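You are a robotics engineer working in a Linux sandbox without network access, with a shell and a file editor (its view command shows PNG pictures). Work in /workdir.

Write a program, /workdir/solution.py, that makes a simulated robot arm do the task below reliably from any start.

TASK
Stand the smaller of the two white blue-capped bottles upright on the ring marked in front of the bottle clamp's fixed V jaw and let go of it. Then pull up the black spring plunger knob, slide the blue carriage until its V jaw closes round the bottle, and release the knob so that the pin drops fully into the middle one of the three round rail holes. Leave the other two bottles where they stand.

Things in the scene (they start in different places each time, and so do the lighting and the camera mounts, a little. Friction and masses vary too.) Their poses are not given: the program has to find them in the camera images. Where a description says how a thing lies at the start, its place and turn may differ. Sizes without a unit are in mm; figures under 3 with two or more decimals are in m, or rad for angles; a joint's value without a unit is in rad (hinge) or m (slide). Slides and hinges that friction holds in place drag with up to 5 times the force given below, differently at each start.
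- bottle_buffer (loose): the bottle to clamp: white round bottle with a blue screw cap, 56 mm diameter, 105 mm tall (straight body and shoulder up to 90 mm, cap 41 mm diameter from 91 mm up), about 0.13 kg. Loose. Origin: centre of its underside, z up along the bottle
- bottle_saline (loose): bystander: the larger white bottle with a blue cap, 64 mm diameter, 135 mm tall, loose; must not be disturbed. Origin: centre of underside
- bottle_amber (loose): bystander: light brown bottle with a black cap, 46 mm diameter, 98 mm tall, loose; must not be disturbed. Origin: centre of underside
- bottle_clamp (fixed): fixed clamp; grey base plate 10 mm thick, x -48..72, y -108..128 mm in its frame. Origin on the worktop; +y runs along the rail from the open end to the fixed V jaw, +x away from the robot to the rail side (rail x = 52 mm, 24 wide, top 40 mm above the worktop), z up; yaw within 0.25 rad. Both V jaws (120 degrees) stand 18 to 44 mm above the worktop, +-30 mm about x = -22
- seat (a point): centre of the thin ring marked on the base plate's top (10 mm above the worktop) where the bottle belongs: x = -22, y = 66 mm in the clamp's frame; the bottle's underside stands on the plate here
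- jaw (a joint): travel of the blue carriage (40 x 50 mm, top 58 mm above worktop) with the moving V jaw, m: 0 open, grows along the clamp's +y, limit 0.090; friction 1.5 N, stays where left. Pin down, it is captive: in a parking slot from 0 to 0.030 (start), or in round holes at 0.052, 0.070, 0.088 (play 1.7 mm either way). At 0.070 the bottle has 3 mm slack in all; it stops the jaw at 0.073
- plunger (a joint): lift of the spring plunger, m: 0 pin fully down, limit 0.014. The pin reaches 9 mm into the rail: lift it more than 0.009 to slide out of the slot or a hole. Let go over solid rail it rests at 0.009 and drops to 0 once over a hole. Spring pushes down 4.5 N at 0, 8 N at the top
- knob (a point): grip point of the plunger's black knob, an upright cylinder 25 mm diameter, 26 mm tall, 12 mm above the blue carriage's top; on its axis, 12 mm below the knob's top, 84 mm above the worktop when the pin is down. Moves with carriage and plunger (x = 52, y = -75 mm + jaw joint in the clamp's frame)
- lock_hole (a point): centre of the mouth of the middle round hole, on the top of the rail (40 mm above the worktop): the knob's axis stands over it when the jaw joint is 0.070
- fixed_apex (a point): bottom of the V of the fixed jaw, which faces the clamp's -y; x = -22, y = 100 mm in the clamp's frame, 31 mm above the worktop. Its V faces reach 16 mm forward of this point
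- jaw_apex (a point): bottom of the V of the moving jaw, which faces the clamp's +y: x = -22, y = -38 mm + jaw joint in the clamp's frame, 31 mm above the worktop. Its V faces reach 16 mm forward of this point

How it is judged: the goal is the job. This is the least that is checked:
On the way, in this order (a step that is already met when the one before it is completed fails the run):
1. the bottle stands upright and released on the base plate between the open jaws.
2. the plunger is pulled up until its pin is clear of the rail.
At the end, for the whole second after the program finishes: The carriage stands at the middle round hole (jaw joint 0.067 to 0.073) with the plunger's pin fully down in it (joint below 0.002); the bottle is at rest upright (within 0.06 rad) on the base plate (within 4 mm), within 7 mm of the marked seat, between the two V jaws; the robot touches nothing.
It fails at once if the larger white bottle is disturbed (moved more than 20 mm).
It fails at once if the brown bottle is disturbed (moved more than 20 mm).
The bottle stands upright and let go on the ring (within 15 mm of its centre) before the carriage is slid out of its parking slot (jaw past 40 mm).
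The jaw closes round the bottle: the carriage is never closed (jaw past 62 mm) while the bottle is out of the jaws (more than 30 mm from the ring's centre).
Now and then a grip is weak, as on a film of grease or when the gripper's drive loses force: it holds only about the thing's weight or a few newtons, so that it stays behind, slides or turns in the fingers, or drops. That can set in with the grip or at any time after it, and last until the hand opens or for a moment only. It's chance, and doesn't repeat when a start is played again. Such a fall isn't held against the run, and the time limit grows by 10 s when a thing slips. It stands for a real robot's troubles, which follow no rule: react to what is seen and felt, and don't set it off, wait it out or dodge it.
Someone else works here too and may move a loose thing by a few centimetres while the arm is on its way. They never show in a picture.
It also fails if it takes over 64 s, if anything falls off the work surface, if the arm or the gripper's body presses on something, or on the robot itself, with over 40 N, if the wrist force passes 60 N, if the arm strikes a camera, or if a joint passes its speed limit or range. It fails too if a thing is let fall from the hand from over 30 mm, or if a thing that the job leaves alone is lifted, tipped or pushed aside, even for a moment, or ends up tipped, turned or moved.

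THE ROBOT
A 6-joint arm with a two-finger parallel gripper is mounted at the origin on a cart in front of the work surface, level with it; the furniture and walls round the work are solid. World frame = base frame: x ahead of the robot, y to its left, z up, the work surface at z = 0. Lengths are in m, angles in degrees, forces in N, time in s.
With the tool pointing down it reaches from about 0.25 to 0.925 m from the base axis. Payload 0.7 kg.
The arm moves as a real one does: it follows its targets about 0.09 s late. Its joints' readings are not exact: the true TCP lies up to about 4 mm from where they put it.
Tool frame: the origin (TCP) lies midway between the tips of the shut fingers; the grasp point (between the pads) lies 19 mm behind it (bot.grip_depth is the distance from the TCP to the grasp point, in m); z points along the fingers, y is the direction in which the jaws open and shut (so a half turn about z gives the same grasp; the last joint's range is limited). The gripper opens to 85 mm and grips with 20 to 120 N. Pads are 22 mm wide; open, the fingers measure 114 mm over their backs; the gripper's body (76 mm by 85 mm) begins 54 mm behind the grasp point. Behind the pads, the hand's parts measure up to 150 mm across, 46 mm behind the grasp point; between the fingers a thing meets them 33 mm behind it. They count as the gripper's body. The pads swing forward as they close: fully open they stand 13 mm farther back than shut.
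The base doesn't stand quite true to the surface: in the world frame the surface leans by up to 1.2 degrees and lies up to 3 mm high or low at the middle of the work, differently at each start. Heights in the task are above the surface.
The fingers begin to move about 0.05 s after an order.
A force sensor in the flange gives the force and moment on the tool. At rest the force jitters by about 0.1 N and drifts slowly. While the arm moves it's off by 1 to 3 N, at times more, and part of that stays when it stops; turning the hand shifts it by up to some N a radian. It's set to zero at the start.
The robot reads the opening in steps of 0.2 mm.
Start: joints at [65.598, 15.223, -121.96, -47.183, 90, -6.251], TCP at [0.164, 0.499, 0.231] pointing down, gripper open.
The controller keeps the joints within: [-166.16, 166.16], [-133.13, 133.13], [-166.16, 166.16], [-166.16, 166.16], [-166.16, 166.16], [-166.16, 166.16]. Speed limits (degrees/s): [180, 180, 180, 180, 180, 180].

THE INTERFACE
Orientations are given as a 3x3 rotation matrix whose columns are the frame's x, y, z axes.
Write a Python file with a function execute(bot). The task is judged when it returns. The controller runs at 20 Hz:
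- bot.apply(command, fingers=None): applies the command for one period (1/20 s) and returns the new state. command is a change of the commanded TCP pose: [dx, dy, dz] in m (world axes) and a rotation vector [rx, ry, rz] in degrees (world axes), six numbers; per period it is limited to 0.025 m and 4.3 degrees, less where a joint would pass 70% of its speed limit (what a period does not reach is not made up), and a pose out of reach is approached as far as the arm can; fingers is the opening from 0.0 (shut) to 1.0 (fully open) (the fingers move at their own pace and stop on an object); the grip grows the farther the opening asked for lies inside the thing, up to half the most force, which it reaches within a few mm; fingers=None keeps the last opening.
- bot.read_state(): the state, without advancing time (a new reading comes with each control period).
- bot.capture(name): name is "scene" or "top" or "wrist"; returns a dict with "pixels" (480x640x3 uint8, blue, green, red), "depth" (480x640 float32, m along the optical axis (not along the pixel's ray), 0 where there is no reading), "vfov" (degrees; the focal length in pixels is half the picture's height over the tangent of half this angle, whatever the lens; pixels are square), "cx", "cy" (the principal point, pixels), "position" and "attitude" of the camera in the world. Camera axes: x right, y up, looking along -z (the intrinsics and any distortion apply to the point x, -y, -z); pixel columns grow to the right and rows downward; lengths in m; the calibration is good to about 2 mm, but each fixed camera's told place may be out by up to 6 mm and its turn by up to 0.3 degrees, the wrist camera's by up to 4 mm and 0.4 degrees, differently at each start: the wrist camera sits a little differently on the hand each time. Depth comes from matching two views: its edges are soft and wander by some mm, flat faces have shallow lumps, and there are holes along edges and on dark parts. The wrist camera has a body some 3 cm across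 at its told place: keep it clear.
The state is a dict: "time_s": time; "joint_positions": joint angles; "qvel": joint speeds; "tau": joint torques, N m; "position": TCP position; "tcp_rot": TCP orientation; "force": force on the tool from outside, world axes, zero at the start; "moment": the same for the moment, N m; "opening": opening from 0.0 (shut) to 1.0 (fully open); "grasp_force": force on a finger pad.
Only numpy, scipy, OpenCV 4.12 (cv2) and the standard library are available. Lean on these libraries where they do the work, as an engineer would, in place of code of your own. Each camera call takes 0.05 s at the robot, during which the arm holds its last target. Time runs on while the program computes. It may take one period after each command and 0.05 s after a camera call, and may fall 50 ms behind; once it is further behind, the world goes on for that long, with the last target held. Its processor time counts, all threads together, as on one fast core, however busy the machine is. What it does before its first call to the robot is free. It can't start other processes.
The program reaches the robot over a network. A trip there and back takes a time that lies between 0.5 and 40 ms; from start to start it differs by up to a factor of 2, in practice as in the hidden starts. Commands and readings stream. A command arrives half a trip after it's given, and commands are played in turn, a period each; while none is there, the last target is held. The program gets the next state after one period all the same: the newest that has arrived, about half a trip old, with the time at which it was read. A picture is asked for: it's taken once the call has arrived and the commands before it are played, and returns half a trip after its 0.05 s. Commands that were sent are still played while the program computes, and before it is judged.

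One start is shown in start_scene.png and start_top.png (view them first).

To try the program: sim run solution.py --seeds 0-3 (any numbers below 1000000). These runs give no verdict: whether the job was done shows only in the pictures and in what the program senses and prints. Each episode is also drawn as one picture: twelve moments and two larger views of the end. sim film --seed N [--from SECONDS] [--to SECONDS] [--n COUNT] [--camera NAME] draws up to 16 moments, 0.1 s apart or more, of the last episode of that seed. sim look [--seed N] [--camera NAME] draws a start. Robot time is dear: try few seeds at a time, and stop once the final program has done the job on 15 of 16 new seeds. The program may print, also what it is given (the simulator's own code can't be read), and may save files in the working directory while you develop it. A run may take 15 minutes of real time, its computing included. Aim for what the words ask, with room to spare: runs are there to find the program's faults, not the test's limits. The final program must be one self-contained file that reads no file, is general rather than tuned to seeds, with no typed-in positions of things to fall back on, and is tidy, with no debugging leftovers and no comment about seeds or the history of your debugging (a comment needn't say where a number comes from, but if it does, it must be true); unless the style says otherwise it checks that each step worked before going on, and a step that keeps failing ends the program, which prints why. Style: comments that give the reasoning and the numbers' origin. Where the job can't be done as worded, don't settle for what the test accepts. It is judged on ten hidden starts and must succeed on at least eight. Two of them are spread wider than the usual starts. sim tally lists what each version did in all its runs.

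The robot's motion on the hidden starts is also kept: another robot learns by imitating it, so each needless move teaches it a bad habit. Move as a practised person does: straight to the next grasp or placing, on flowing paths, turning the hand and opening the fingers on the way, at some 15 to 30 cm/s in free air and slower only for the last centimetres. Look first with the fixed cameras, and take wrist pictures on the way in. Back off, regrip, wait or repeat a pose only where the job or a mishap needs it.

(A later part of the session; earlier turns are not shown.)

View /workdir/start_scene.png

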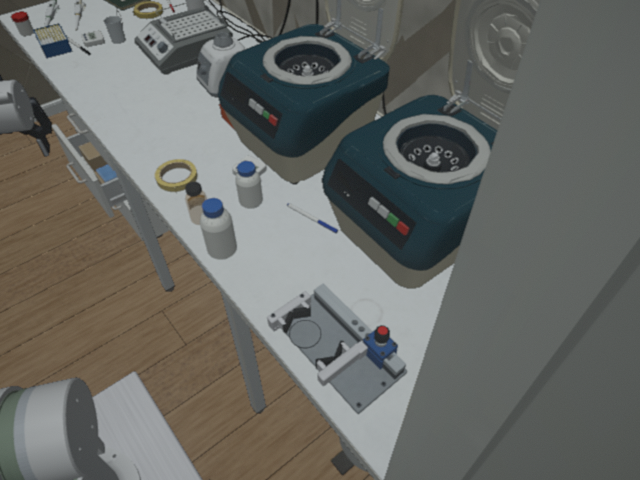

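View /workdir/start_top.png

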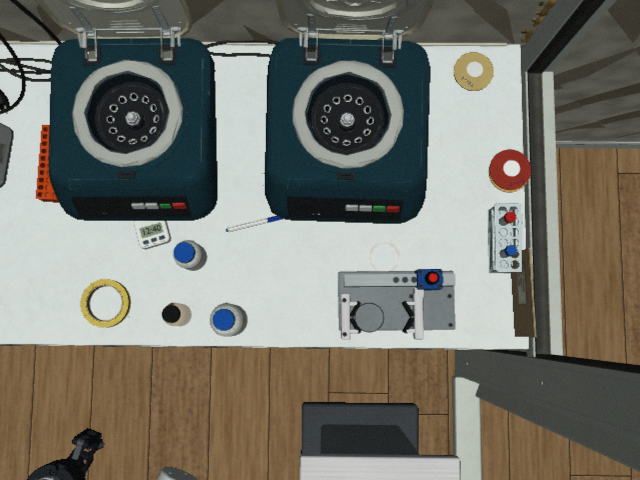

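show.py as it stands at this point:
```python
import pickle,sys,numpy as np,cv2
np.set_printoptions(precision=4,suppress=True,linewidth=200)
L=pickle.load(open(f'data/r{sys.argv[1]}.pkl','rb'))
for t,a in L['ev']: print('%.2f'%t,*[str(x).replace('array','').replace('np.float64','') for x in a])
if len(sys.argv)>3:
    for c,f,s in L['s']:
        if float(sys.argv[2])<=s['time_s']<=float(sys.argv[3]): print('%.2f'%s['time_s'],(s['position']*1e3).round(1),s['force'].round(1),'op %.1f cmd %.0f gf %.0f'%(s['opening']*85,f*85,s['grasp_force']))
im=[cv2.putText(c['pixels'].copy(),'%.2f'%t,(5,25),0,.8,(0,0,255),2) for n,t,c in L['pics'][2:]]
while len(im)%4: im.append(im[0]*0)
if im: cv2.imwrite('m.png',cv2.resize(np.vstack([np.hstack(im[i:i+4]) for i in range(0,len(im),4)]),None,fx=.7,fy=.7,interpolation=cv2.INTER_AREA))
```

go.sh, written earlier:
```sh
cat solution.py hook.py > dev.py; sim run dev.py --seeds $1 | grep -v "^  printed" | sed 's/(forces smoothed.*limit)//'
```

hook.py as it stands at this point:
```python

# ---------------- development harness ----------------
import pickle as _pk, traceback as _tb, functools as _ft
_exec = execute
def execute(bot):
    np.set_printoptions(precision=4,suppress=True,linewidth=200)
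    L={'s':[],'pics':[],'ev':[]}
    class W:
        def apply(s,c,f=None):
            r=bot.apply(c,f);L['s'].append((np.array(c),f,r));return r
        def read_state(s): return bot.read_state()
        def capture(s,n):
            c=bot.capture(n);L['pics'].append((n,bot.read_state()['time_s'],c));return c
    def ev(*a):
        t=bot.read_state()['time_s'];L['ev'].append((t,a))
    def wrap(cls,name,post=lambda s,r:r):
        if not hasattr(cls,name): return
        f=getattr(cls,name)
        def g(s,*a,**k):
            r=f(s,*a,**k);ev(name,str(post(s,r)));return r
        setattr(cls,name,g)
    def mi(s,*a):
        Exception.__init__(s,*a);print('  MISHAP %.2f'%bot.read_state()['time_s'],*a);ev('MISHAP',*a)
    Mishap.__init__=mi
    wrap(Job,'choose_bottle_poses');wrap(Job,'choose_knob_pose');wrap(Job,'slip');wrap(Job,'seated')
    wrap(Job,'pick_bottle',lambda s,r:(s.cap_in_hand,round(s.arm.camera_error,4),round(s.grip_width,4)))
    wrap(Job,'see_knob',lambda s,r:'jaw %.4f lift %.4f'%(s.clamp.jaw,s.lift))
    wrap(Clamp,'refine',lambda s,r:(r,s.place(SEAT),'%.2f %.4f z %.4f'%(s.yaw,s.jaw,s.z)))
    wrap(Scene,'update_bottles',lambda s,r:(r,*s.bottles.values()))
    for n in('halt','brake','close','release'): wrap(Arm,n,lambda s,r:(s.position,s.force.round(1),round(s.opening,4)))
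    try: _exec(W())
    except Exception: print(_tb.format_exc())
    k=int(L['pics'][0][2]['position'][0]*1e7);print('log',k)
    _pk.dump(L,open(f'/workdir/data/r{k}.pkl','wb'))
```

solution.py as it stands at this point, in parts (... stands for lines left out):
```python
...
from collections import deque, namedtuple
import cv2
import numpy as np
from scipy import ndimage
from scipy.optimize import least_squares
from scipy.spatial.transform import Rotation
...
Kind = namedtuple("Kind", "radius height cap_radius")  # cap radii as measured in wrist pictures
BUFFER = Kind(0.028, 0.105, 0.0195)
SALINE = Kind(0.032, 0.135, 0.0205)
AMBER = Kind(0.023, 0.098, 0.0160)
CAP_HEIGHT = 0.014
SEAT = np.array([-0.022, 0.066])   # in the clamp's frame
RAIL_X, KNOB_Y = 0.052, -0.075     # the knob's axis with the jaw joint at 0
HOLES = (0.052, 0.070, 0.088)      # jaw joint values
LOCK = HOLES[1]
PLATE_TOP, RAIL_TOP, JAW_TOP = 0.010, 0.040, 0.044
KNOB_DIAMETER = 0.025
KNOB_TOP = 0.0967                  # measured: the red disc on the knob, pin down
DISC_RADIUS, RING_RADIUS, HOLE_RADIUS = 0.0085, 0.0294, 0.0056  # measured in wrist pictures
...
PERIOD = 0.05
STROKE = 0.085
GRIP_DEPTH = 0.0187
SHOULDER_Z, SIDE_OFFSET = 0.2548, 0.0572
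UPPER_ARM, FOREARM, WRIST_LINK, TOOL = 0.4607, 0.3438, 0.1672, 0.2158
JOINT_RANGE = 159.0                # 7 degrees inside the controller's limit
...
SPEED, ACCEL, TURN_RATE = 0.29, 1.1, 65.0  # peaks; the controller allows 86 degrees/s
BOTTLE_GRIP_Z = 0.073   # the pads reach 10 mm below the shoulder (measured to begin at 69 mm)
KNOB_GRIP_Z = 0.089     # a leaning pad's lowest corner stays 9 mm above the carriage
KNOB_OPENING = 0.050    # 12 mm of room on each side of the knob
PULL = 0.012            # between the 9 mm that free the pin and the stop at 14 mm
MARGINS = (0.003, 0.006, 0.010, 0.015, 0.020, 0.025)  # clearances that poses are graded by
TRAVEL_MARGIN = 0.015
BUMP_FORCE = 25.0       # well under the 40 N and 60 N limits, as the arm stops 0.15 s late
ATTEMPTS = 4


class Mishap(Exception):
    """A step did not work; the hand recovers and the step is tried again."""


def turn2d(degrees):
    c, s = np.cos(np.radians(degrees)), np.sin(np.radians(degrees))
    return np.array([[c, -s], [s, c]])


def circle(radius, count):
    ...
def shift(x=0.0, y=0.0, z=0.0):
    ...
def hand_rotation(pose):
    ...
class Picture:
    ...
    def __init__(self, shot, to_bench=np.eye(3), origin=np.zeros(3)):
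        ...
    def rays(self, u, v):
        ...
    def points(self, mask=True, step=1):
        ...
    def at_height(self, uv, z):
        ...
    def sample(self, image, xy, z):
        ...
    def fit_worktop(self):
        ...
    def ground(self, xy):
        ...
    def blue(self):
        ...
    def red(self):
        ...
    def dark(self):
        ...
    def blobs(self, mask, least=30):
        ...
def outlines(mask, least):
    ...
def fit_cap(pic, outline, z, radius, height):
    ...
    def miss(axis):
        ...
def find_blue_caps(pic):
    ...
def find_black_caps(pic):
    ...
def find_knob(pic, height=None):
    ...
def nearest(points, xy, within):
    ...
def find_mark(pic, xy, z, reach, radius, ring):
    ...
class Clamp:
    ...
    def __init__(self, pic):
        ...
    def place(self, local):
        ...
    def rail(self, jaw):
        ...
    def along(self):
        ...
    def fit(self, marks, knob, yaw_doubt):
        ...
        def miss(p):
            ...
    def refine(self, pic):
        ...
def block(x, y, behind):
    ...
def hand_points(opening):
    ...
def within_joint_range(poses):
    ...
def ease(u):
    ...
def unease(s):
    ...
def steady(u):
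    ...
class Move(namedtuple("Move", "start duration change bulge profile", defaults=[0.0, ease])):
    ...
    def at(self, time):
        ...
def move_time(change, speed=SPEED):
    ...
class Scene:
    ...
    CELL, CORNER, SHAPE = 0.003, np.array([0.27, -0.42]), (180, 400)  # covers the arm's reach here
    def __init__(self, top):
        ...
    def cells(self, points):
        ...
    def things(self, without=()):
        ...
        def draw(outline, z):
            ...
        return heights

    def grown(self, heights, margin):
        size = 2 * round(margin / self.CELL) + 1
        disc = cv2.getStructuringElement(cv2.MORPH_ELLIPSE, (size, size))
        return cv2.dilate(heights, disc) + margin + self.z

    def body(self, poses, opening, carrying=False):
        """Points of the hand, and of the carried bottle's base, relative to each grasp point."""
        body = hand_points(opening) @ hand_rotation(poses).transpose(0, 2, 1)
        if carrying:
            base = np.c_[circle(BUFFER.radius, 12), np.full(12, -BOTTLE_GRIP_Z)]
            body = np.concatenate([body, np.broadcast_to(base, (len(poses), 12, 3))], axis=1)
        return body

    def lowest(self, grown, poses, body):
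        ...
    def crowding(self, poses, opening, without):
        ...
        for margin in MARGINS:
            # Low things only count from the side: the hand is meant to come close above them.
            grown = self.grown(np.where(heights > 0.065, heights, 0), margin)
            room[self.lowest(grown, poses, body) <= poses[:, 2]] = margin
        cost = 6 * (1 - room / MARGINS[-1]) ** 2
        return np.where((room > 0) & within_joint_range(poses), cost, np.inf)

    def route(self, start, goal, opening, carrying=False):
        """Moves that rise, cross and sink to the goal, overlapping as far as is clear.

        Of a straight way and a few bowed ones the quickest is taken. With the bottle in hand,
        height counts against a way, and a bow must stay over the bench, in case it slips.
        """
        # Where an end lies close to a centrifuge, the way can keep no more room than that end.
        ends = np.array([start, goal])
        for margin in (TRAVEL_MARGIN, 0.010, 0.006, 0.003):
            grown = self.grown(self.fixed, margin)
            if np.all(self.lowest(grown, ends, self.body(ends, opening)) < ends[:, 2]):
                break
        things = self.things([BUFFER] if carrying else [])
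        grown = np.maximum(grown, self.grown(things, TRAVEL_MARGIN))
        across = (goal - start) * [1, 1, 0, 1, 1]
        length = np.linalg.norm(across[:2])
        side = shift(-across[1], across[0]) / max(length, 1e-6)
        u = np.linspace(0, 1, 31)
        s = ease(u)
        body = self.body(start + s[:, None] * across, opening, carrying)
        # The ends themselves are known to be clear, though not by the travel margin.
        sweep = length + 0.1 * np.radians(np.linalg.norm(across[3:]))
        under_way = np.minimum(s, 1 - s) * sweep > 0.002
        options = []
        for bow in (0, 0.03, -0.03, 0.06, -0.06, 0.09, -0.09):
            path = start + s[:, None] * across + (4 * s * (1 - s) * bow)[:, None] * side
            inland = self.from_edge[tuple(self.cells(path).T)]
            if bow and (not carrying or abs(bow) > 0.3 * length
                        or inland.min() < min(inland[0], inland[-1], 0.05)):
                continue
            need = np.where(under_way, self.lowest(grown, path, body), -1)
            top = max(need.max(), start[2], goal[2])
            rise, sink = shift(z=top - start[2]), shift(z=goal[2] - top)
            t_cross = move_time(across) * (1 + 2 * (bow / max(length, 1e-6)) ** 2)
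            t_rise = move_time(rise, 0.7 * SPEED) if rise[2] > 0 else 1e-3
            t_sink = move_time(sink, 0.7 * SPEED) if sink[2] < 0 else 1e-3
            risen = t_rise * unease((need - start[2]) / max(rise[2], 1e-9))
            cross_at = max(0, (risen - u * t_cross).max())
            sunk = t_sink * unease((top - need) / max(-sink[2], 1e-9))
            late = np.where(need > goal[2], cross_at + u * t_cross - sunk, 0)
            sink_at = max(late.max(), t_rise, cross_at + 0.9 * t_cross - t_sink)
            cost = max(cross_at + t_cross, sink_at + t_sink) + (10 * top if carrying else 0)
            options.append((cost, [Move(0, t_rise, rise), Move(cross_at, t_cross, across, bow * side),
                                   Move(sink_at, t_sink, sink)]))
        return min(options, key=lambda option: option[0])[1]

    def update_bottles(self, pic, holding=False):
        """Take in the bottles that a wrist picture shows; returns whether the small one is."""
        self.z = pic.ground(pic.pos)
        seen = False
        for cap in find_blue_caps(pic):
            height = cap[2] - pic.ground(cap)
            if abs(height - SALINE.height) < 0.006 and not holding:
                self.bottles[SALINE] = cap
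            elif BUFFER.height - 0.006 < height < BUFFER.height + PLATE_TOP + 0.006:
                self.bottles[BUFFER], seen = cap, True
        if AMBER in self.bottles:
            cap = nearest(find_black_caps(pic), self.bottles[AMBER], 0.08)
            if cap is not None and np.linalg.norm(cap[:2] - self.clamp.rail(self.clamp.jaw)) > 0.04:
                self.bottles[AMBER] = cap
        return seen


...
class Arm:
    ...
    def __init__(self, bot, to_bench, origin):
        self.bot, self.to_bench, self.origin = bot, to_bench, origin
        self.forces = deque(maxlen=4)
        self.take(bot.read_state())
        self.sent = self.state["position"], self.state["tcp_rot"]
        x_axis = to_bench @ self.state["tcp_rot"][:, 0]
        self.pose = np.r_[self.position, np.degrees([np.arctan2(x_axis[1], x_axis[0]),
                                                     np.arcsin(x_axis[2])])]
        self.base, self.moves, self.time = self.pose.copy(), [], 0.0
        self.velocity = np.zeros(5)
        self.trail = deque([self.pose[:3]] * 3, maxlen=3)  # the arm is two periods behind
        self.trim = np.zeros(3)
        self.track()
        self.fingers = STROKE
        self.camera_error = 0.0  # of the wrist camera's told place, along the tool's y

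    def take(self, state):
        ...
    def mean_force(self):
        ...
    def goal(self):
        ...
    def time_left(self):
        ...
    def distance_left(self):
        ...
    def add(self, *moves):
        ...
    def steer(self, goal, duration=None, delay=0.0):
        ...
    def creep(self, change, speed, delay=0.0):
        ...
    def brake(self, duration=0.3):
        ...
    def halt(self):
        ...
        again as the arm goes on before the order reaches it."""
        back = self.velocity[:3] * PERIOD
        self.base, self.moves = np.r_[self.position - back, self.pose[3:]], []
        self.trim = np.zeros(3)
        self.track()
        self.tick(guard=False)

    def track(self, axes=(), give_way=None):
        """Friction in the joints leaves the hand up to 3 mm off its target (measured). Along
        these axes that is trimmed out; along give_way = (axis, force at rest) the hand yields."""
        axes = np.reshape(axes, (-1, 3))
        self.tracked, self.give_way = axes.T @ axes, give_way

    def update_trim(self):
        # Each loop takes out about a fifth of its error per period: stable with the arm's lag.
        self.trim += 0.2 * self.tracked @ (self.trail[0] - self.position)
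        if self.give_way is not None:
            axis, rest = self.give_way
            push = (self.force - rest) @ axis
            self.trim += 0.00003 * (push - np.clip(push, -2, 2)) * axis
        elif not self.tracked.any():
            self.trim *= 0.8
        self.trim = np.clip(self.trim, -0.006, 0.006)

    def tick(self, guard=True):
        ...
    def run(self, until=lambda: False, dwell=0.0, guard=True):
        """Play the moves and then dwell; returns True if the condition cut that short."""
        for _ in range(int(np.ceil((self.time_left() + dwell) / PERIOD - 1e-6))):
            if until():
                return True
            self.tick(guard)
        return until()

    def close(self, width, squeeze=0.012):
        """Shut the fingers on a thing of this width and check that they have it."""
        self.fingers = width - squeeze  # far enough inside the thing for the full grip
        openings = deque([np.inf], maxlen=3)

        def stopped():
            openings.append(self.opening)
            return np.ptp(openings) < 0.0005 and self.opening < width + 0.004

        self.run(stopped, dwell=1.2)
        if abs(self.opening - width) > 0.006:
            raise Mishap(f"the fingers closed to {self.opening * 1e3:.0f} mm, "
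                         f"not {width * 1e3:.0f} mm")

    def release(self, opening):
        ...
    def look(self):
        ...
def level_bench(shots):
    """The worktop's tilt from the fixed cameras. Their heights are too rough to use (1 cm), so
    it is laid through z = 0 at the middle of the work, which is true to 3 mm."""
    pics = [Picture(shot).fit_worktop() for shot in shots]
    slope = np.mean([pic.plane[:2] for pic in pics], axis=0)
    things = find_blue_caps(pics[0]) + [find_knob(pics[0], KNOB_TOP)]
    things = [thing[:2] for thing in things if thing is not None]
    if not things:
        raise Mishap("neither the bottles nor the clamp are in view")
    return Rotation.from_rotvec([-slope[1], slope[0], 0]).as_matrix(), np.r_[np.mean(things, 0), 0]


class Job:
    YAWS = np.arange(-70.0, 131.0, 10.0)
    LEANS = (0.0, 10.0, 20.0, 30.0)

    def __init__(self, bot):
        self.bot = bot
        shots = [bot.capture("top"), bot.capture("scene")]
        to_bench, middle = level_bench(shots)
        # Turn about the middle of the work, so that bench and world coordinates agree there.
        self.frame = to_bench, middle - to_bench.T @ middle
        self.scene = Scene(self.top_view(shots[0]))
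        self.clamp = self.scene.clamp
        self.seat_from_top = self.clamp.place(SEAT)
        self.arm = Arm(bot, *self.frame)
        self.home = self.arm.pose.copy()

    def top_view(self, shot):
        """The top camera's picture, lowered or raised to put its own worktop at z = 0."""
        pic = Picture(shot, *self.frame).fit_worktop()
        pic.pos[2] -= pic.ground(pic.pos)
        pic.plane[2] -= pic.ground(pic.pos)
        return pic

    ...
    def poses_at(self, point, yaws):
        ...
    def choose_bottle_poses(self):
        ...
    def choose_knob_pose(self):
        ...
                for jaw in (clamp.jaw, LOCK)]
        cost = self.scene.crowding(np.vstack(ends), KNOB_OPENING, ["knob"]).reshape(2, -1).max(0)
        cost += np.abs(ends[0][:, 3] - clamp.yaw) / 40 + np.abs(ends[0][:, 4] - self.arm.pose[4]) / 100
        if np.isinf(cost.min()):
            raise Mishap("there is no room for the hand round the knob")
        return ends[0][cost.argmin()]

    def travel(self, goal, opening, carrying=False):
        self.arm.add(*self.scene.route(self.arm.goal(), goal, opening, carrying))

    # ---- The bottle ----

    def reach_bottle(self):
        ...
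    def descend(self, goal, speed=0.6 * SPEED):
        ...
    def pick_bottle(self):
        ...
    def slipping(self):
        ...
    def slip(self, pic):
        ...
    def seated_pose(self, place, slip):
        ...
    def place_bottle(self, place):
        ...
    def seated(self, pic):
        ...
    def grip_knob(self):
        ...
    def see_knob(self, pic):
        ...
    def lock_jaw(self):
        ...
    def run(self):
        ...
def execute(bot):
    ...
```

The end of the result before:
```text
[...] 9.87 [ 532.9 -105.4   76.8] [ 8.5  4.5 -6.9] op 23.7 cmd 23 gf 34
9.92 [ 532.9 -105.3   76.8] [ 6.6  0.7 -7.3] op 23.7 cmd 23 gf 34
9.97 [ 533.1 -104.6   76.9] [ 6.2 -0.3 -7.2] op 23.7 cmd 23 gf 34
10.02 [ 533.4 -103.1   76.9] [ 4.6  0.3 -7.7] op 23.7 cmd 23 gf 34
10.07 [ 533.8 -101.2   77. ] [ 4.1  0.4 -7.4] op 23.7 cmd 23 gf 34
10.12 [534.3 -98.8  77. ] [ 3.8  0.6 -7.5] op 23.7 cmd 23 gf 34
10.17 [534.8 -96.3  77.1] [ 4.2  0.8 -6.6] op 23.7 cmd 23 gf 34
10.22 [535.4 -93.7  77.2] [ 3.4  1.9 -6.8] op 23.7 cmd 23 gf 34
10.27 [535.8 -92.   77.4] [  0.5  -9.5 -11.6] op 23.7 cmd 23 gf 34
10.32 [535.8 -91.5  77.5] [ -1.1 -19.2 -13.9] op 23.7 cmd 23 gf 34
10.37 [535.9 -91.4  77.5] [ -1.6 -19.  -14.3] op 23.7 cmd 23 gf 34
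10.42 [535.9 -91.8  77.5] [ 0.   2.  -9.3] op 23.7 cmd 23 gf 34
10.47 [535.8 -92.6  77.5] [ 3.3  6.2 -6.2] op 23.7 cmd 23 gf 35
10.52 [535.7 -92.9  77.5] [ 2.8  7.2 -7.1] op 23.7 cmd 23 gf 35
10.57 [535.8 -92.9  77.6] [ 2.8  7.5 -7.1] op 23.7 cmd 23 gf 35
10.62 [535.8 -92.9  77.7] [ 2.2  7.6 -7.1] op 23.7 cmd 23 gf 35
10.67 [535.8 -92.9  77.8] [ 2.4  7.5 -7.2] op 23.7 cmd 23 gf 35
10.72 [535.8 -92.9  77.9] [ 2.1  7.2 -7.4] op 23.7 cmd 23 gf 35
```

```bash
cd /workdir; python3 - <<'E'
s=open('solution.py').read()
def rep(a,b):
    global s
    assert s.count(a)==1,a
    s=s.replace(a,b)
rep("""    def body(self, poses, opening, carrying=False):
        \"\"\"Points of the hand, and of the carried bottle's base, relative to each grasp point.\"\"\"""",
"""    def body(self, poses, opening, hang=0.0):
        \"\"\"Points of the hand relative to each pose, and of a bottle's base `hang` below it.\"\"\"""")
rep("""        if carrying:
            base = np.c_[circle(BUFFER.radius, 12), np.full(12, -BOTTLE_GRIP_Z)]""","""        if hang:
            base = np.c_[circle(BUFFER.radius, 12), np.full(12, -hang)]""")
rep("def route(self, start, goal, opening, carrying=False):","def route(self, start, goal, opening, hang=0.0):")
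rep("[BUFFER] if carrying else []","[BUFFER] if hang else []")
rep("across, opening, carrying)","across, opening, hang)")
rep("(not carrying or","(not hang or")
rep("10 * top if carrying else 0","10 * top if hang else 0")
rep('''    def update_bottles(self, pic, holding=False):
        """Take in the bottles that a wrist picture shows; returns whether the small one is."""
        self.z = pic.ground(pic.pos)
''','''    def free_spot(self, xy):
        """The nearest place on the bare worktop where the bottle can be stood and regripped."""
        # Depth lumps reach 8 mm in the map; the fingers need 57 mm round the bottle's axis.
        taken = np.maximum(self.fixed, self.things([BUFFER]))
        room = np.minimum(ndimage.distance_transform_edt(taken < 0.012) * self.CELL - BUFFER.radius,
                          ndimage.distance_transform_edt(taken < 0.055) * self.CELL - 0.057)
        spots = self.CORNER + self.CELL * np.argwhere((room > 0.004) & (self.from_edge > 0.035))
        return spots[np.linalg.norm(spots - xy, axis=1).argmin()]

    def update_bottles(self, pic):
        """Take in the standing bottles that a picture shows; returns whether the small one is."""
''')
rep("< 0.006 and not holding:","< 0.008:")
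rep("elif BUFFER.height - 0.006 < height <","elif BUFFER.height - 0.008 < height <")
rep("self.trim += 0.2 * self.tracked @ (self.trail[0] - self.position)","self.trim += 0.15 * self.tracked @ (np.mean(list(self.trail)[:2], axis=0) - self.position)")
rep("about a fifth of its error","about a sixth of its error")
rep("deque([self.pose[:3]] * 3, maxlen=3)  # the arm is two periods behind","deque([self.pose[:3]] * 4, maxlen=4)  # the arm is 2.5 periods behind")
rep('''    def track(self''','''    def rebase(self):
        """Count the next moves from where the hand is, not from where it was sent."""
        self.trim += self.pose[:3] - self.position
        self.base = self.pose = np.r_[self.position, self.pose[3:]]
        self.trail.extend([self.position] * 4)

    def track(self''')
rep('''    def close(self, width, squeeze=0.012):
        """Shut the fingers on a thing of this width and check that they have it."""
        self.fingers = width - squeeze  # far enough inside the thing for the full grip
''','''    def close(self, width):
        """Shut the fingers on a thing of this width and check that they have it."""
        # Well inside the thing: that gives the full grip, and catches a sliding bottle by its cap.
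        self.fingers = width / 2
''')
rep("        if abs(self.opening - width) > 0.006:","        if not -0.008 < self.opening - width < 0.003:  # the pads give 2 to 3.5 mm (measured)")
s=s[:s.index("    def travel(self")]
s+='''    def travel(self, goal, opening, hang=0.0):
        self.arm.add(*self.scene.route(self.arm.goal(), goal, opening, hang))

    def look(self):
        pic = self.arm.look()
        self.scene.z = pic.ground(pic.pos)
        return pic

    def descend(self, goal):
        """The last stretch of a reach, straight down; nothing should be felt on it."""
        arm = self.arm
        rest = arm.mean_force()
        arm.steer(goal, move_time(goal - arm.goal(), 0.6 * SPEED))
        if arm.run(lambda: np.linalg.norm(arm.force - rest) > TOUCH_FORCE, dwell=PERIOD):
            arm.halt()
            raise Mishap("the hand met something on its way down")

    # ---- Picking the bottle up ----

    def reach_bottle(self):
        """Fly to just above the bottle, looking twice on the way in, as it may have been moved."""
        arm, scene = self.arm, self.scene
        above = shift(z=BUFFER.height - BOTTLE_GRIP_Z + 0.032)  # fingertips some 20 mm over the cap
        for _ in range(ATTEMPTS):
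            pick, place = self.choose_bottle_poses()
            planned = scene.crowding(pick[None], STROKE, [BUFFER])[0]
            self.travel(pick + above, STROKE)
            # (distance left at the picture, the error that can still be blended in from there)
            for distance, slack in ((0.07, 0.020), (0.010, 0.005)):
                arm.run(lambda: arm.distance_left() < distance)
                seen = scene.update_bottles(self.look())
                point = scene.bottles[BUFFER] + [0, 0, BOTTLE_GRIP_Z - BUFFER.height]
                error, pick[:3] = np.linalg.norm((point - pick[:3])[:2]), point
                if error > slack or scene.crowding(pick[None], STROKE, [BUFFER])[0] > planned + 2:
                    arm.brake(0.2)
                    break
                arm.steer(pick + above, 0.4 if distance > 0.05 else 0.2)
            else:
                if not seen:
                    raise Mishap("the bottle is not where it was")
                return pick, place
        raise Mishap("the bottle's place keeps changing")

    def pick_bottle(self):
        """Grip the bottle and note where it sits in the hand; returns the pose for placing it."""
        arm = self.arm
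        pick, place = self.reach_bottle()
        self.descend(pick)
        arm.close(2 * BUFFER.radius)
        pic = self.look()
        self.scene.update_bottles(pic)
        cap = nearest(find_blue_caps(pic), arm.position, 0.012)
        if cap is None:
            raise Mishap("the bottle is not between the fingers")
        # The fingers have centred the bottle, so any sideways offset seen is the camera's own.
        # The camera's other errors cancel, as it measures both the cap and the ring.
        self.cap_in_hand = arm.rot.T @ (cap - arm.position)
        arm.camera_error += self.cap_in_hand[1]
        self.cap_in_hand[1] = 0.0
        self.cap_in_view = pic.rot.T @ (cap - pic.pos)
        self.grip_width = arm.opening
        return place

    # ---- Standing it on the ring ----

    def slipping(self):
        """The fingers close further as soon as the bottle's shoulder slides down to them."""
        return abs(self.arm.opening - self.grip_width) > 0.0015

    def carry(self, until):
        """Play the moves with the bottle in hand, and stop quickly if it slips."""
        self.arm.run(lambda: until() or self.slipping())
        if self.slipping():
            self.arm.brake(0.12)
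            raise Mishap("the bottle slipped in the fingers")

    def base_shift(self, pic):
        """How far the bottle's base has moved in the hand since it was gripped."""
        expected = pic.pos + pic.rot @ self.cap_in_view
        cap = nearest(find_blue_caps(pic), expected, 0.004)
        if cap is None or abs(cap[2] - expected[2]) > 0.010:
            self.arm.brake(0.12)
            raise Mishap("the bottle has turned or slid in the fingers")
        # It can only turn about the pads, 64 mm up it: the base then swings against the cap.
        return (cap - expected) * [-1.5, -1.5, 1]

    def touch_down(self, reach, speed=0.008):
        """Creep down until the bottle stands. The arm is stiff (15 N/mm, measured), hence slowly."""
        arm = self.arm
        rest = arm.mean_force()
        arm.creep(shift(z=-reach), speed)
        arm.run(lambda: arm.force[2] - rest[2] > 3.0, dwell=0.1)
        arm.halt()

    def place_bottle(self, place):
        arm, clamp = self.arm, self.clamp
        # The bottle arrives 16 mm over the jaws' tops and 3 mm further from the fixed V.
        back = shift(*(-0.003 * clamp.along()))
        above = back + shift(z=JAW_TOP - PLATE_TOP + 0.016)
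        self.travel(place + above, 2 * BUFFER.radius, hang=BOTTLE_GRIP_Z)
        self.carry(lambda: arm.distance_left() < 0.025)
        pic = self.look()
        if not clamp.refine(pic):
            raise Mishap("the wrist camera did not find the clamp's marks")
        # Aim 1 mm short of the ring's centre: the fixed V begins only 1.7 mm beyond it.
        cap = np.r_[clamp.place(SEAT - [0, 0.001]), clamp.z + PLATE_TOP + BUFFER.height]
        place[:3] = cap - hand_rotation(place) @ self.cap_in_hand - self.base_shift(pic)
        arm.steer(place + above, 0.35)
        self.carry(lambda: arm.distance_left() < 0.008)

        # Down to 2 mm over the plate, ever slower, closing up to the V on the way.
        rest = arm.mean_force()
        arm.steer(place + back + shift(z=0.010), 0.6)
        arm.steer(place + shift(z=0.002), 0.55, delay=0.25)
        arm.track(np.eye(3)[:2])
        self.carry(lambda: arm.time_left() < 0.1 or np.linalg.norm(arm.force - rest) > TOUCH_FORCE)
        if np.linalg.norm(arm.force - rest) > TOUCH_FORCE:
            arm.halt()
            if arm.position[2] > place[2] + 0.012:
                raise Mishap("the bottle came down on a jaw")
        else:
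            self.touch_down(0.007)
        arm.release(STROKE)
        self.scene.bottles[BUFFER] = cap

    def seated(self, pic):
        """Whether the bottle stands on the ring: its cap is over it, at the right height."""
        cap = nearest(find_blue_caps(pic), self.clamp.place(SEAT), 0.006)
        return cap is not None and abs(cap[2] - pic.ground(cap) - PLATE_TOP - BUFFER.height) < 0.003

    def stand_bottle(self):
        """Pick and place; then set off for the knob, checking the bottle as the hand rises."""
        arm = self.arm
        self.place_bottle(self.pick_bottle())
        height = arm.pose[2]
        self.knob_pose = self.choose_knob_pose()
        self.travel(self.knob_pose + self.ABOVE_KNOB, STROKE)
        arm.run(lambda: arm.pose[2] > height + 0.010)
        if not self.seated(self.look()):
            arm.brake(0.2)
            raise Mishap("the bottle is not standing on the ring")

    # ---- After a mishap with the bottle ----

    def put_down(self):
        """Stand a bottle that is still between the fingers on the nearest free place."""
        arm, scene, clamp = self.arm, self.scene, self.clamp
        for _ in range(ATTEMPTS):
            pic = self.look()
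            self.grip_width = arm.opening
            if not 0.032 < arm.opening < 0.062:  # neither the cap (41 mm) nor the body (56 mm)
                return
            cap = nearest(find_blue_caps(pic), arm.position, 0.02)
            # Unseen, it may hang anywhere between where it was gripped and the pads' tips.
            hang = BUFFER.height + (0.015 if cap is None else arm.position[2] - cap[2])
            doubt = 0.05 if cap is None else 0.0
            if cap is not None and arm.position[2] - hang < scene.z + PLATE_TOP + 0.003:
                return
            here, spot, floor = arm.goal(), scene.free_spot(arm.position[:2]), scene.z
            clamp.refine(pic)
            seat = clamp.place(SEAT - [0, 0.003])
            if np.linalg.norm(seat - here[:2]) < np.linalg.norm(spot - here[:2]):
                spot, floor = seat, floor + PLATE_TOP
            goal = np.r_[spot, here[2:]]
            if np.linalg.norm(spot - here[:2]) > 0.005:
                goal[2] = scene.z + hang + JAW_TOP + 0.016
                self.travel(goal, arm.opening, hang)
            else:
                arm.steer(goal)
            goal[2] = min(goal[2], floor + hang + 0.006)
            arm.steer(goal, move_time(goal - arm.goal(), 0.12), delay=arm.time_left() - 0.15)
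            rest = arm.mean_force()
            arm.run(lambda: self.slipping() or arm.force[2] - rest[2] > TOUCH_FORCE)
            if self.slipping():
                arm.brake(0.1)
                arm.run()
            else:
                self.touch_down(0.010 + doubt, speed=0.012)
                return

    def find_bottle(self):
        """Look for the bottle from where the hand is, then from higher up, then from above
        with the arm out of the way."""
        arm, scene = self.arm, self.scene
        if scene.update_bottles(self.look()):
            return
        arm.steer(np.r_[arm.goal()[:2], max(arm.goal()[2], 0.21), arm.goal()[3:]])
        arm.run(dwell=0.3)
        if scene.update_bottles(self.look()) or scene.update_bottles(self.top_view()):
            return
        self.travel(self.home, STROKE)
        arm.run(dwell=0.1)
        if not scene.update_bottles(self.top_view()):
            raise Failure("the bottle is not standing anywhere in view")

    def recover_bottle(self):
        arm = self.arm
        arm.track()
        arm.run(guard=False)
        if arm.fingers < STROKE:
            self.put_down()
            arm.release(STROKE)
            arm.run(lambda: arm.opening > STROKE - 0.003, dwell=0.5, guard=False)
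        self.find_bottle()

    # ---- The plunger ----

    def see_knob(self, pic):
        """Find the knob and note the jaw joint and the plunger's lift."""
        knob = find_knob(pic)
        if knob is None:
            raise Mishap("the knob is not in view")
        self.clamp.jaw = (knob[:2] - self.clamp.rail(0)) @ self.clamp.along()
        self.lift = knob[2] - pic.ground(knob) - KNOB_TOP
        return knob

    def locked(self):
        """Pin down within half a spacing of the middle hole can only mean in that hole."""
        return abs(self.clamp.jaw - LOCK) < 0.005 and self.lift < 0.003

    def grip_knob(self):
        """Finish the flight to the knob that is under way, and grip it."""
        arm, clamp, grip = self.arm, self.clamp, self.knob_pose
        arm.run(lambda: np.linalg.norm(arm.pose[:2] - clamp.place(SEAT)) > 0.04)
        arm.fingers = KNOB_OPENING
        arm.run(lambda: arm.distance_left() < 0.015)
        pic = self.look()
        clamp.refine(pic)
        grip[:3] = self.see_knob(pic) - [0, 0, KNOB_TOP - KNOB_GRIP_Z]
        arm.steer(np.r_[grip[:2], arm.goal()[2], grip[3:]], 0.25)
        arm.run(lambda: arm.distance_left() < 0.006)
        self.descend(grip)
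        unloaded = arm.mean_force()
        arm.close(KNOB_DIAMETER)
        return unloaded

    def lock_jaw(self):
        """Pull the knob up, slide it over the middle hole, let it down and let go."""
        arm, clamp = self.arm, self.clamp
        unloaded = self.grip_knob()
        along, up = np.r_[clamp.along(), 0], np.array([0, 0, 1.0])
        # The rail decides where the knob is sideways, so the hand yields in that direction.
        arm.rebase()
        arm.track([along, up], give_way=(np.cross(along, up), unloaded))
        start, pull = arm.position[2], PULL - self.lift
        arm.steer(arm.goal() + shift(z=pull), 0.4)
        arm.run()
        arm.run(lambda: arm.position[2] > start + pull - 0.001, dwell=0.5)
        self.see_knob(self.look())
        if self.lift < 0.010:
            raise Mishap("the knob slipped while it was pulled")

        # The spring pulls with over 7 N while the knob is up; the slide drags with 7.5 N at most.
        # At 35 mm/s a pin that catches in the rail is answered within 30 N (measured).
        pulling, travel = arm.mean_force()[2], LOCK - clamp.jaw

        def lost():
            return min(arm.forces[-1][2], arm.forces[-2][2]) > pulling + 4.0

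        def stuck():
            return np.sign(travel) * (unloaded - arm.force) @ along > 14.0

        arm.creep(shift(*(travel * along)), 0.035)
        if arm.run(lambda: lost() or stuck(), dwell=PERIOD):
            reason = "the knob slipped during the slide" if lost() else "the carriage is stuck"
            arm.halt()
            raise Mishap(reason)

        # Let the pin down to 1 mm; a push from below means that it has met the rail instead.
        arm.steer(arm.goal() - shift(z=self.lift - 0.001), 0.55, delay=0.1)
        if arm.run(lambda: arm.force[2] - unloaded[2] > 3.0, dwell=PERIOD):
            arm.halt()
        self.let_go_of_knob()
        if not self.locked():
            raise Mishap("the pin is not down in the middle hole")

    def let_go_of_knob(self):
        """Open, and see how the knob has come to rest."""
        arm = self.arm
        arm.track()
        arm.run(guard=False)
        arm.release(KNOB_OPENING)
        arm.run(lambda: arm.opening > KNOB_OPENING - 0.008, dwell=0.3, guard=False)
        self.see_knob(self.look())

    def recover_knob(self):
        """Let go; if the knob is no longer between the fingers, set off for it again."""
        self.let_go_of_knob()
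        if np.linalg.norm(self.arm.position[:2] - self.clamp.rail(self.clamp.jaw)) > 0.010:
            self.knob_pose = self.choose_knob_pose()
            self.travel(self.knob_pose + self.ABOVE_KNOB, KNOB_OPENING)

    # ---- The whole job ----

    def persist(self, step, recover, done=lambda: False):
        """Do a step, recovering from mishaps, until it has worked or has failed too often."""
        for attempt in range(ATTEMPTS + 1):
            try:
                if attempt:
                    recover()
                if not done():
                    step()
                return
            except Mishap as mishap:
                print(f"{self.arm.state['time_s']:.1f} s: {mishap}")
        raise Failure(f"{step.__name__} failed {ATTEMPTS + 1} times")

    def run(self):
        self.persist(self.stand_bottle, self.recover_bottle)
        self.persist(self.lock_jaw, self.recover_knob, done=self.locked)
        self.arm.steer(self.arm.goal() + shift(z=0.045))
        self.arm.run(dwell=0.1)


def execute(bot):
    try:
        Job(bot).run()
        print("Done: the bottle is clamped and the pin is down in the middle hole.")
    except (Mishap, Failure) as reason:
        print(f"Stopped: {reason}.")
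'''
rep('''def turn2d''','''class Failure(Exception):
    """The job cannot be finished."""


def turn2d''')
rep("ATTEMPTS = 4","TOUCH_FORCE = 8.0       # clear of the 3 N or so that the sensor is off by in motion\nATTEMPTS = 4")
rep("    LEANS = (0.0, 10.0, 20.0, 30.0)\n","    LEANS = (0.0, 10.0, 20.0, 30.0)\n    ABOVE_KNOB = shift(z=0.050)  # the fingertips 20 mm over the knob\n")
rep("        self.home = self.arm.pose.copy()\n","        self.home = self.arm.pose.copy()\n        self.lift = 0.0\n")
rep("def top_view(self, shot):","def top_view(self, shot=None):")
rep("pic = Picture(shot, *self.frame)","pic = Picture(shot or self.bot.capture(\"top\"), *self.frame)")
open('solution.py','w').write(s)
h=open('hook.py').read().replace("wrap(Job,'slip')","wrap(Job,'base_shift');wrap(Scene,'free_spot')").replace("print('  MISHAP %.2f'%bot.read_state()['time_s'],*a);","")
open('hook.py','w').write(h)
E
bash go.sh 0-3,5-9 2>&1 | grep -v drawn
```

```text
seed 0: ran (14.64 s, 0.14 s of it while the program computed)
  peaks : {'wrist_N': 15.8, 'joint_speed': 0.29}
    Done: the bottle is clamped and the pin is down in the middle hole.
    log 4399282
seed 1: ran (14.64 s, 0.1 s of it while the program computed)
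  peaks : {'wrist_N': 15.28, 'joint_speed': 0.35}
    Done: the bottle is clamped and the pin is down in the middle hole.
    log 4621364
seed 2: ran (16.29 s, 0.13 s of it while the program computed)
  peaks : {'wrist_N': 15.81, 'joint_speed': 0.35}; upsets: ['bottle_buffer was moved 19 mm at 2.6 s']
    Done: the bottle is clamped and the pin is down in the middle hole.
    log 4205291
seed 3: ran (14.42 s, 0.11 s of it while the program computed)
  peaks : {'wrist_N': 17.7, 'joint_speed': 0.52}; upsets: ['bottle_buffer was moved 25 mm at 1.3 s']
    Done: the bottle is clamped and the pin is down in the middle hole.
    log 4128656
seed 5: ran (15.52 s, 0.12 s of it while the program computed)
  peaks : {'wrist_N': 15.4, 'joint_speed': 0.25}
    Done: the bottle is clamped and the pin is down in the middle hole.
    log 4150225
seed 6: ran (14.29 s, 0.12 s of it while the program computed)
  peaks : {'wrist_N': 15.41, 'joint_speed': 0.24}
    Done: the bottle is clamped and the pin is down in the middle hole.
    log 4424871
seed 7: ran (15.12 s, 0.12 s of it while the program computed)
  peaks : {'wrist_N': 19.52, 'joint_speed': 0.32}
    Done: the bottle is clamped and the pin is down in the middle hole.
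    log 4270240
seed 8: ran (14.42 s, 0.1 s of it while the program computed)
  peaks : {'wrist_N': 15.88, 'joint_speed': 0.24}; upsets: ['bottle_buffer was moved 16 mm at 2.0 s']
    Done: the bottle is clamped and the pin is down in the middle hole.
    log 4245003
seed 9: ran (14.72 s, 0.13 s of it while the program computed)
  peaks : {'wrist_N': 15.74, 'joint_speed': 0.24}; upsets: ['bottle_buffer was moved 22 mm at 2.5 s']
    Done: the bottle is clamped and the pin is down in the middle hole.
    log 4302771
9 run
```

```bash
cd /workdir; for k in 4205291 4128656 4245003 4302771; do echo == $k; python3 show.py $k | cut -c1-170; done; cat > up.py <<'E'
import pickle,numpy as np,sys
for a in sys.argv[1:]:
    k,t=a.split(':');L=pickle.load(open(f'data/r{k}.pkl','rb'));t=float(t)
    tc=[e[0] for e in L['ev'] if e[1][0]=='close'][0]
    at=lambda t:min(L['s'],key=lambda s:abs(s[2]['time_s']-t))[2]['position']
    print(k,(at(t)-at(tc)).round(3),np.linalg.norm(at(t)-at(tc)).round(3),[(round(p[1],2),np.linalg.norm(at(p[1])-at(tc)).round(3)) for p in L['pics'][2:5]])
E
python3 up.py 4205291:2.6 4128656:1.3 4245003:2.0 4302771:2.5
```

View /workdir/pics/film_20_9.png

```text
== 4205291
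0.30 choose_bottle_poses (([  0.4931,   0.369 ,   0.0727, -50.    ,  20.    ]), ([  0.4936,   0.1195,   0.083 , -20.    ,  20.    ]))
2.59 update_bottles (True, ([0.4833, 0.3674, 0.1034]), ([0.4951, 0.2767, 0.1339]), ([0.5606, 0.344 , 0.0962]))
3.08 update_bottles (True, ([0.5001, 0.3592, 0.1032]), ([0.4957, 0.2775, 0.1338]), ([0.5611, 0.345 , 0.096 ]))
3.08 brake (([0.4731, 0.3715, 0.1373]), ([-2.5, -0.5, -0.7]), 0.085)
3.08 choose_bottle_poses (([  0.5001,   0.3592,   0.0712, -50.    ,  10.    ]), ([  0.4936,   0.1195,   0.0816, -20.    ,  10.    ]))
3.17 update_bottles (True, ([0.5001, 0.3593, 0.1032]), ([0.4958, 0.2775, 0.1337]), ([0.5612, 0.3452, 0.096 ]))
3.73 update_bottles (True, ([0.5003, 0.3595, 0.1036]), ([0.4963, 0.2773, 0.1341]), ([0.5614, 0.345 , 0.0963]))
4.83 close (([0.5017, 0.3595, 0.0722]), ([-2.2, -1.4,  5.6]), 0.0529)
4.92 update_bottles (True, ([0.5011, 0.36  , 0.1037]), ([0.4969, 0.2778, 0.1341]), ([0.5616, 0.3452, 0.0964]))
4.92 pick_bottle (([ 0.0048,  0.    , -0.0312]), (0.0), 0.0529)
7.12 refine (True, ([0.4834, 0.1199]), '-11.17 0.0183 z 0.0004')
7.12 base_shift [-0.0001  0.     -0.    ]
8.57 halt (([0.4852, 0.1197, 0.0836]), ([-3.7, -1.9,  3.9]), 0.0529)
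8.72 release (([0.4849, 0.1197, 0.0829]), ([-2.9, -1.7, -1.2]), 0.0599)
8.72 choose_knob_pose [  0.5322  -0.0148   0.0894 -31.1716  20.    ]
8.96 seated True
10.05 refine (True, ([0.4842, 0.1199]), '-11.20 0.0180 z 0.0001')
10.05 see_knob jaw 0.0180 lift -0.0000
11.15 close (([ 0.5331, -0.015 ,  0.0894]), ([-6.6,  5.1,  3.5]), 0.0228)
11.75 see_knob jaw 0.0185 lift 0.0127
14.15 release (([0.5441, 0.0361, 0.0909]), ([-1.6, -1.3,  1. ]), 0.0298)
14.35 see_knob jaw 0.0698 lift -0.0002
== 4128656
0.25 choose_bottle_poses (([  0.463 ,   0.3744,   0.071 , -10.    ,  30.    ]), ([ 0.4706,  0.1312,  0.083 , 10.    , 30.    ]))
1.83 update_bottles (True, ([0.4471, 0.4003, 0.1046]), ([0.5296, 0.3147, 0.1338]), ([0.4755, 0.2448, 0.0979]))
1.83 brake (([0.4075, 0.397 , 0.1762]), ([ 1.2, -4.6, -0.8]), 0.085)
1.83 choose_bottle_poses (([0.4471, 0.4003, 0.0726, 0.    , 0.    ]), ([0.4706, 0.1312, 0.0825, 0.    , 0.    ]))
1.91 update_bottles (True, ([0.4471, 0.4002, 0.1047]), ([0.5295, 0.3146, 0.1339]), ([0.4755, 0.2448, 0.0979]))
2.39 update_bottles (True, ([0.4481, 0.4001, 0.1046]), ([0.5305, 0.3147, 0.1337]), ([0.4755, 0.2448, 0.0979]))
3.49 close (([0.4494, 0.4012, 0.0745]), ([-0.9, -3.1,  5.5]), 0.0519)
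3.57 update_bottles (True, ([0.4495, 0.4013, 0.1044]), ([0.5305, 0.3147, 0.1337]), ([0.4755, 0.2448, 0.0979]))
3.57 pick_bottle (([ 0.0003,  0.    , -0.0298]), (-0.0002), 0.0519)
5.09 refine (True, ([0.4673, 0.1335]), '2.77 0.0033 z -0.0022')
5.09 base_shift [-0.      0.0002 -0.0001]
6.34 halt (([0.4667, 0.1335, 0.084 ]), ([-1.5, -2.8,  8. ]), 0.0519)
6.49 release (([0.4661, 0.1334, 0.0833]), ([ 0.3, -2.1, -0.4]), 0.0613)
6.49 choose_knob_pose [  0.5479  -0.0005   0.0868 -27.2267  20.    ]
6.72 seated True
7.84 refine (True, ([0.4664, 0.1328]), '2.88 0.0034 z -0.0011')
7.84 see_knob jaw 0.0034 lift 0.0001
8.89 close (([ 0.5474, -0.0007,  0.0881]), ([-14.9,  -1. ,   9.1]), 0.0228)
9.47 see_knob jaw 0.0035 lift 0.0125
12.32 release (([0.5457, 0.0661, 0.0908]), ([-0.8, -2.2,  0.1]), 0.0324)
12.49 see_knob jaw 0.0702 lift 0.0000
== 4245003
0.25 choose_bottle_poses (([ 0.514 ,  0.3189,  0.0752, 80.    , 10.    ]), ([ 0.4244,  0.0072,  0.083 , 20.    , 10.    ]))
1.98 update_bottles (True, ([0.51  , 0.322 , 0.1052]), ([0.4431, 0.3971, 0.1351]), ([0.4469, 0.2694, 0.0978]))
2.32 update_bottles (True, ([0.5183, 0.336 , 0.1053]), ([0.4428, 0.3973, 0.1353]), ([0.4466, 0.2696, 0.0978]))
2.32 brake (([0.5029, 0.3245, 0.1516]), ([ 1.9, -0.5, -0.4]), 0.085)
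2.32 choose_bottle_poses (([ 0.5183,  0.336 ,  0.0733, 90.    ,  0.    ]), ([ 0.4244,  0.0072,  0.083 , 20.    ,  0.    ]))
2.40 update_bottles (True, ([0.518 , 0.336 , 0.1053]), ([0.4429, 0.3973, 0.1353]), ([0.4466, 0.2696, 0.0978]))
2.63 update_bottles (True, ([0.5182, 0.3359, 0.1053]), ([0.443 , 0.3972, 0.1353]), ([0.4466, 0.2696, 0.0978]))
3.73 close (([0.5194, 0.3367, 0.0744]), ([ 1.5, -0.4,  6.4]), 0.0519)
3.82 update_bottles (True, ([0.5174, 0.3367, 0.1055]), ([0.443 , 0.3972, 0.1353]), ([0.4466, 0.2696, 0.0978]))
3.82 pick_bottle (([ 0.0001,  0.    , -0.0311]), (-0.0019), 0.0519)
5.65 refine (True, ([0.422 , 0.0121]), '8.74 0.0254 z -0.0002')
5.65 base_shift [ 0.0006 -0.     -0.    ]
6.95 halt (([0.4216, 0.0123, 0.0844]), ([-3.4,  6.4,  8.3]), 0.0519)
7.10 release (([0.4206, 0.0126, 0.0835]), ([-2.5,  5.6,  0.1]), 0.0601)
7.10 choose_knob_pose [ 0.5127 -0.0909  0.0888  8.7381 10.    ]
7.33 seated True
8.42 refine (True, ([0.4231, 0.0125]), '8.68 0.0253 z -0.0006')
8.42 see_knob jaw 0.0253 lift 0.0004
9.47 close (([ 0.5144, -0.09  ,  0.0894]), ([-5.5,  8.5,  6.7]), 0.0228)
10.10 see_knob jaw 0.0257 lift 0.0112
12.30 release (([ 0.5084, -0.0452,  0.0923]), ([-2.6,  5.6, -0.1]), 0.0312)
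12.48 see_knob jaw 0.0706 lift 0.0003
== 4302771
0.28 choose_bottle_poses (([  0.5787,   0.1851,   0.0711, -10.    ,  30.    ]), ([ 0.4954,  0.0201,  0.083 ,  0.    , 30.    ]))
2.56 update_bottles (True, ([0.5731, 0.1828, 0.1043]), ([0.4751, 0.3894, 0.135 ]), ([0.6713, 0.2892, 0.0964]))
2.94 update_bottles (True, ([0.553 , 0.1727, 0.1046]), ([0.4751, 0.3894, 0.135 ]), ([0.6697, 0.288 , 0.0965]))
2.94 brake (([0.564 , 0.1892, 0.1416]), ([-1.7, -2. , -1.4]), 0.085)
2.94 choose_bottle_poses (([ 0.553 ,  0.1727,  0.0726,  0.    , 30.    ]), ([ 0.4954,  0.0201,  0.082 ,  0.    , 30.    ]))
3.02 update_bottles (True, ([0.5529, 0.1729, 0.1046]), ([0.4751, 0.3894, 0.135 ]), ([0.6696, 0.2886, 0.0965]))
3.55 update_bottles (True, ([0.5524, 0.1728, 0.1046]), ([0.4751, 0.3894, 0.135 ]), ([0.6691, 0.2897, 0.0966]))
4.65 close (([0.5528, 0.1732, 0.0742]), ([-3.1, -2.8,  0.1]), 0.0519)
4.73 update_bottles (True, ([0.5535, 0.1721, 0.1051]), ([0.4751, 0.3894, 0.135 ]), ([0.6691, 0.2897, 0.0966]))
4.73 pick_bottle (([ 0.0162,  0.    , -0.0264]), (0.0011), 0.0519)
5.76 refine (True, ([0.4892, 0.0187]), '7.91 0.0212 z 0.0002')
5.76 base_shift [-0.  0.  0.]
7.11 halt (([0.4898, 0.0183, 0.085 ]), ([-3.1, -4.1,  3.2]), 0.0519)
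7.26 release (([0.4893, 0.0184, 0.0838]), ([-3.7, -2.3, -1.3]), 0.0613)
7.26 choose_knob_pose [ 0.5789 -0.0897  0.0892  7.9055 30.    ]
7.49 seated True
8.62 refine (True, ([0.4897, 0.0193]), '7.95 0.0216 z -0.0006')
8.62 see_knob jaw 0.0216 lift 0.0005
9.68 close (([ 0.5794, -0.0883,  0.089 ]), ([-9.3, -1. ,  2.6]), 0.0228)
10.31 see_knob jaw 0.0222 lift 0.0115
12.61 release (([ 0.5721, -0.0388,  0.0899]), ([-2.5, -2.7, -0.4]), 0.0324)
12.79 see_knob jaw 0.0715 lift 0.0004
4205291 [-0.054  0.024  0.114] 0.128 [(2.59, np.float64(0.128)), (3.08, np.float64(0.078)), (3.17, np.float64(0.071))]
4128656 [-0.149  0.046  0.183] 0.24 [(1.83, np.float64(0.13)), (1.91, np.float64(0.1)), (2.39, np.float64(0.071))]
4245003 [-0.041  0.002  0.115] 0.123 [(1.98, np.float64(0.123)), (2.32, np.float64(0.095)), (2.4, np.float64(0.073))]
4302771 [-0.03   0.052  0.13 ] 0.144 [(2.56, np.float64(0.115)), (2.94, np.float64(0.079)), (3.02, np.float64(0.067))]
```

```text
The path /workdir/pics/film_20_9.png does not exist. Please provide a valid path.
```

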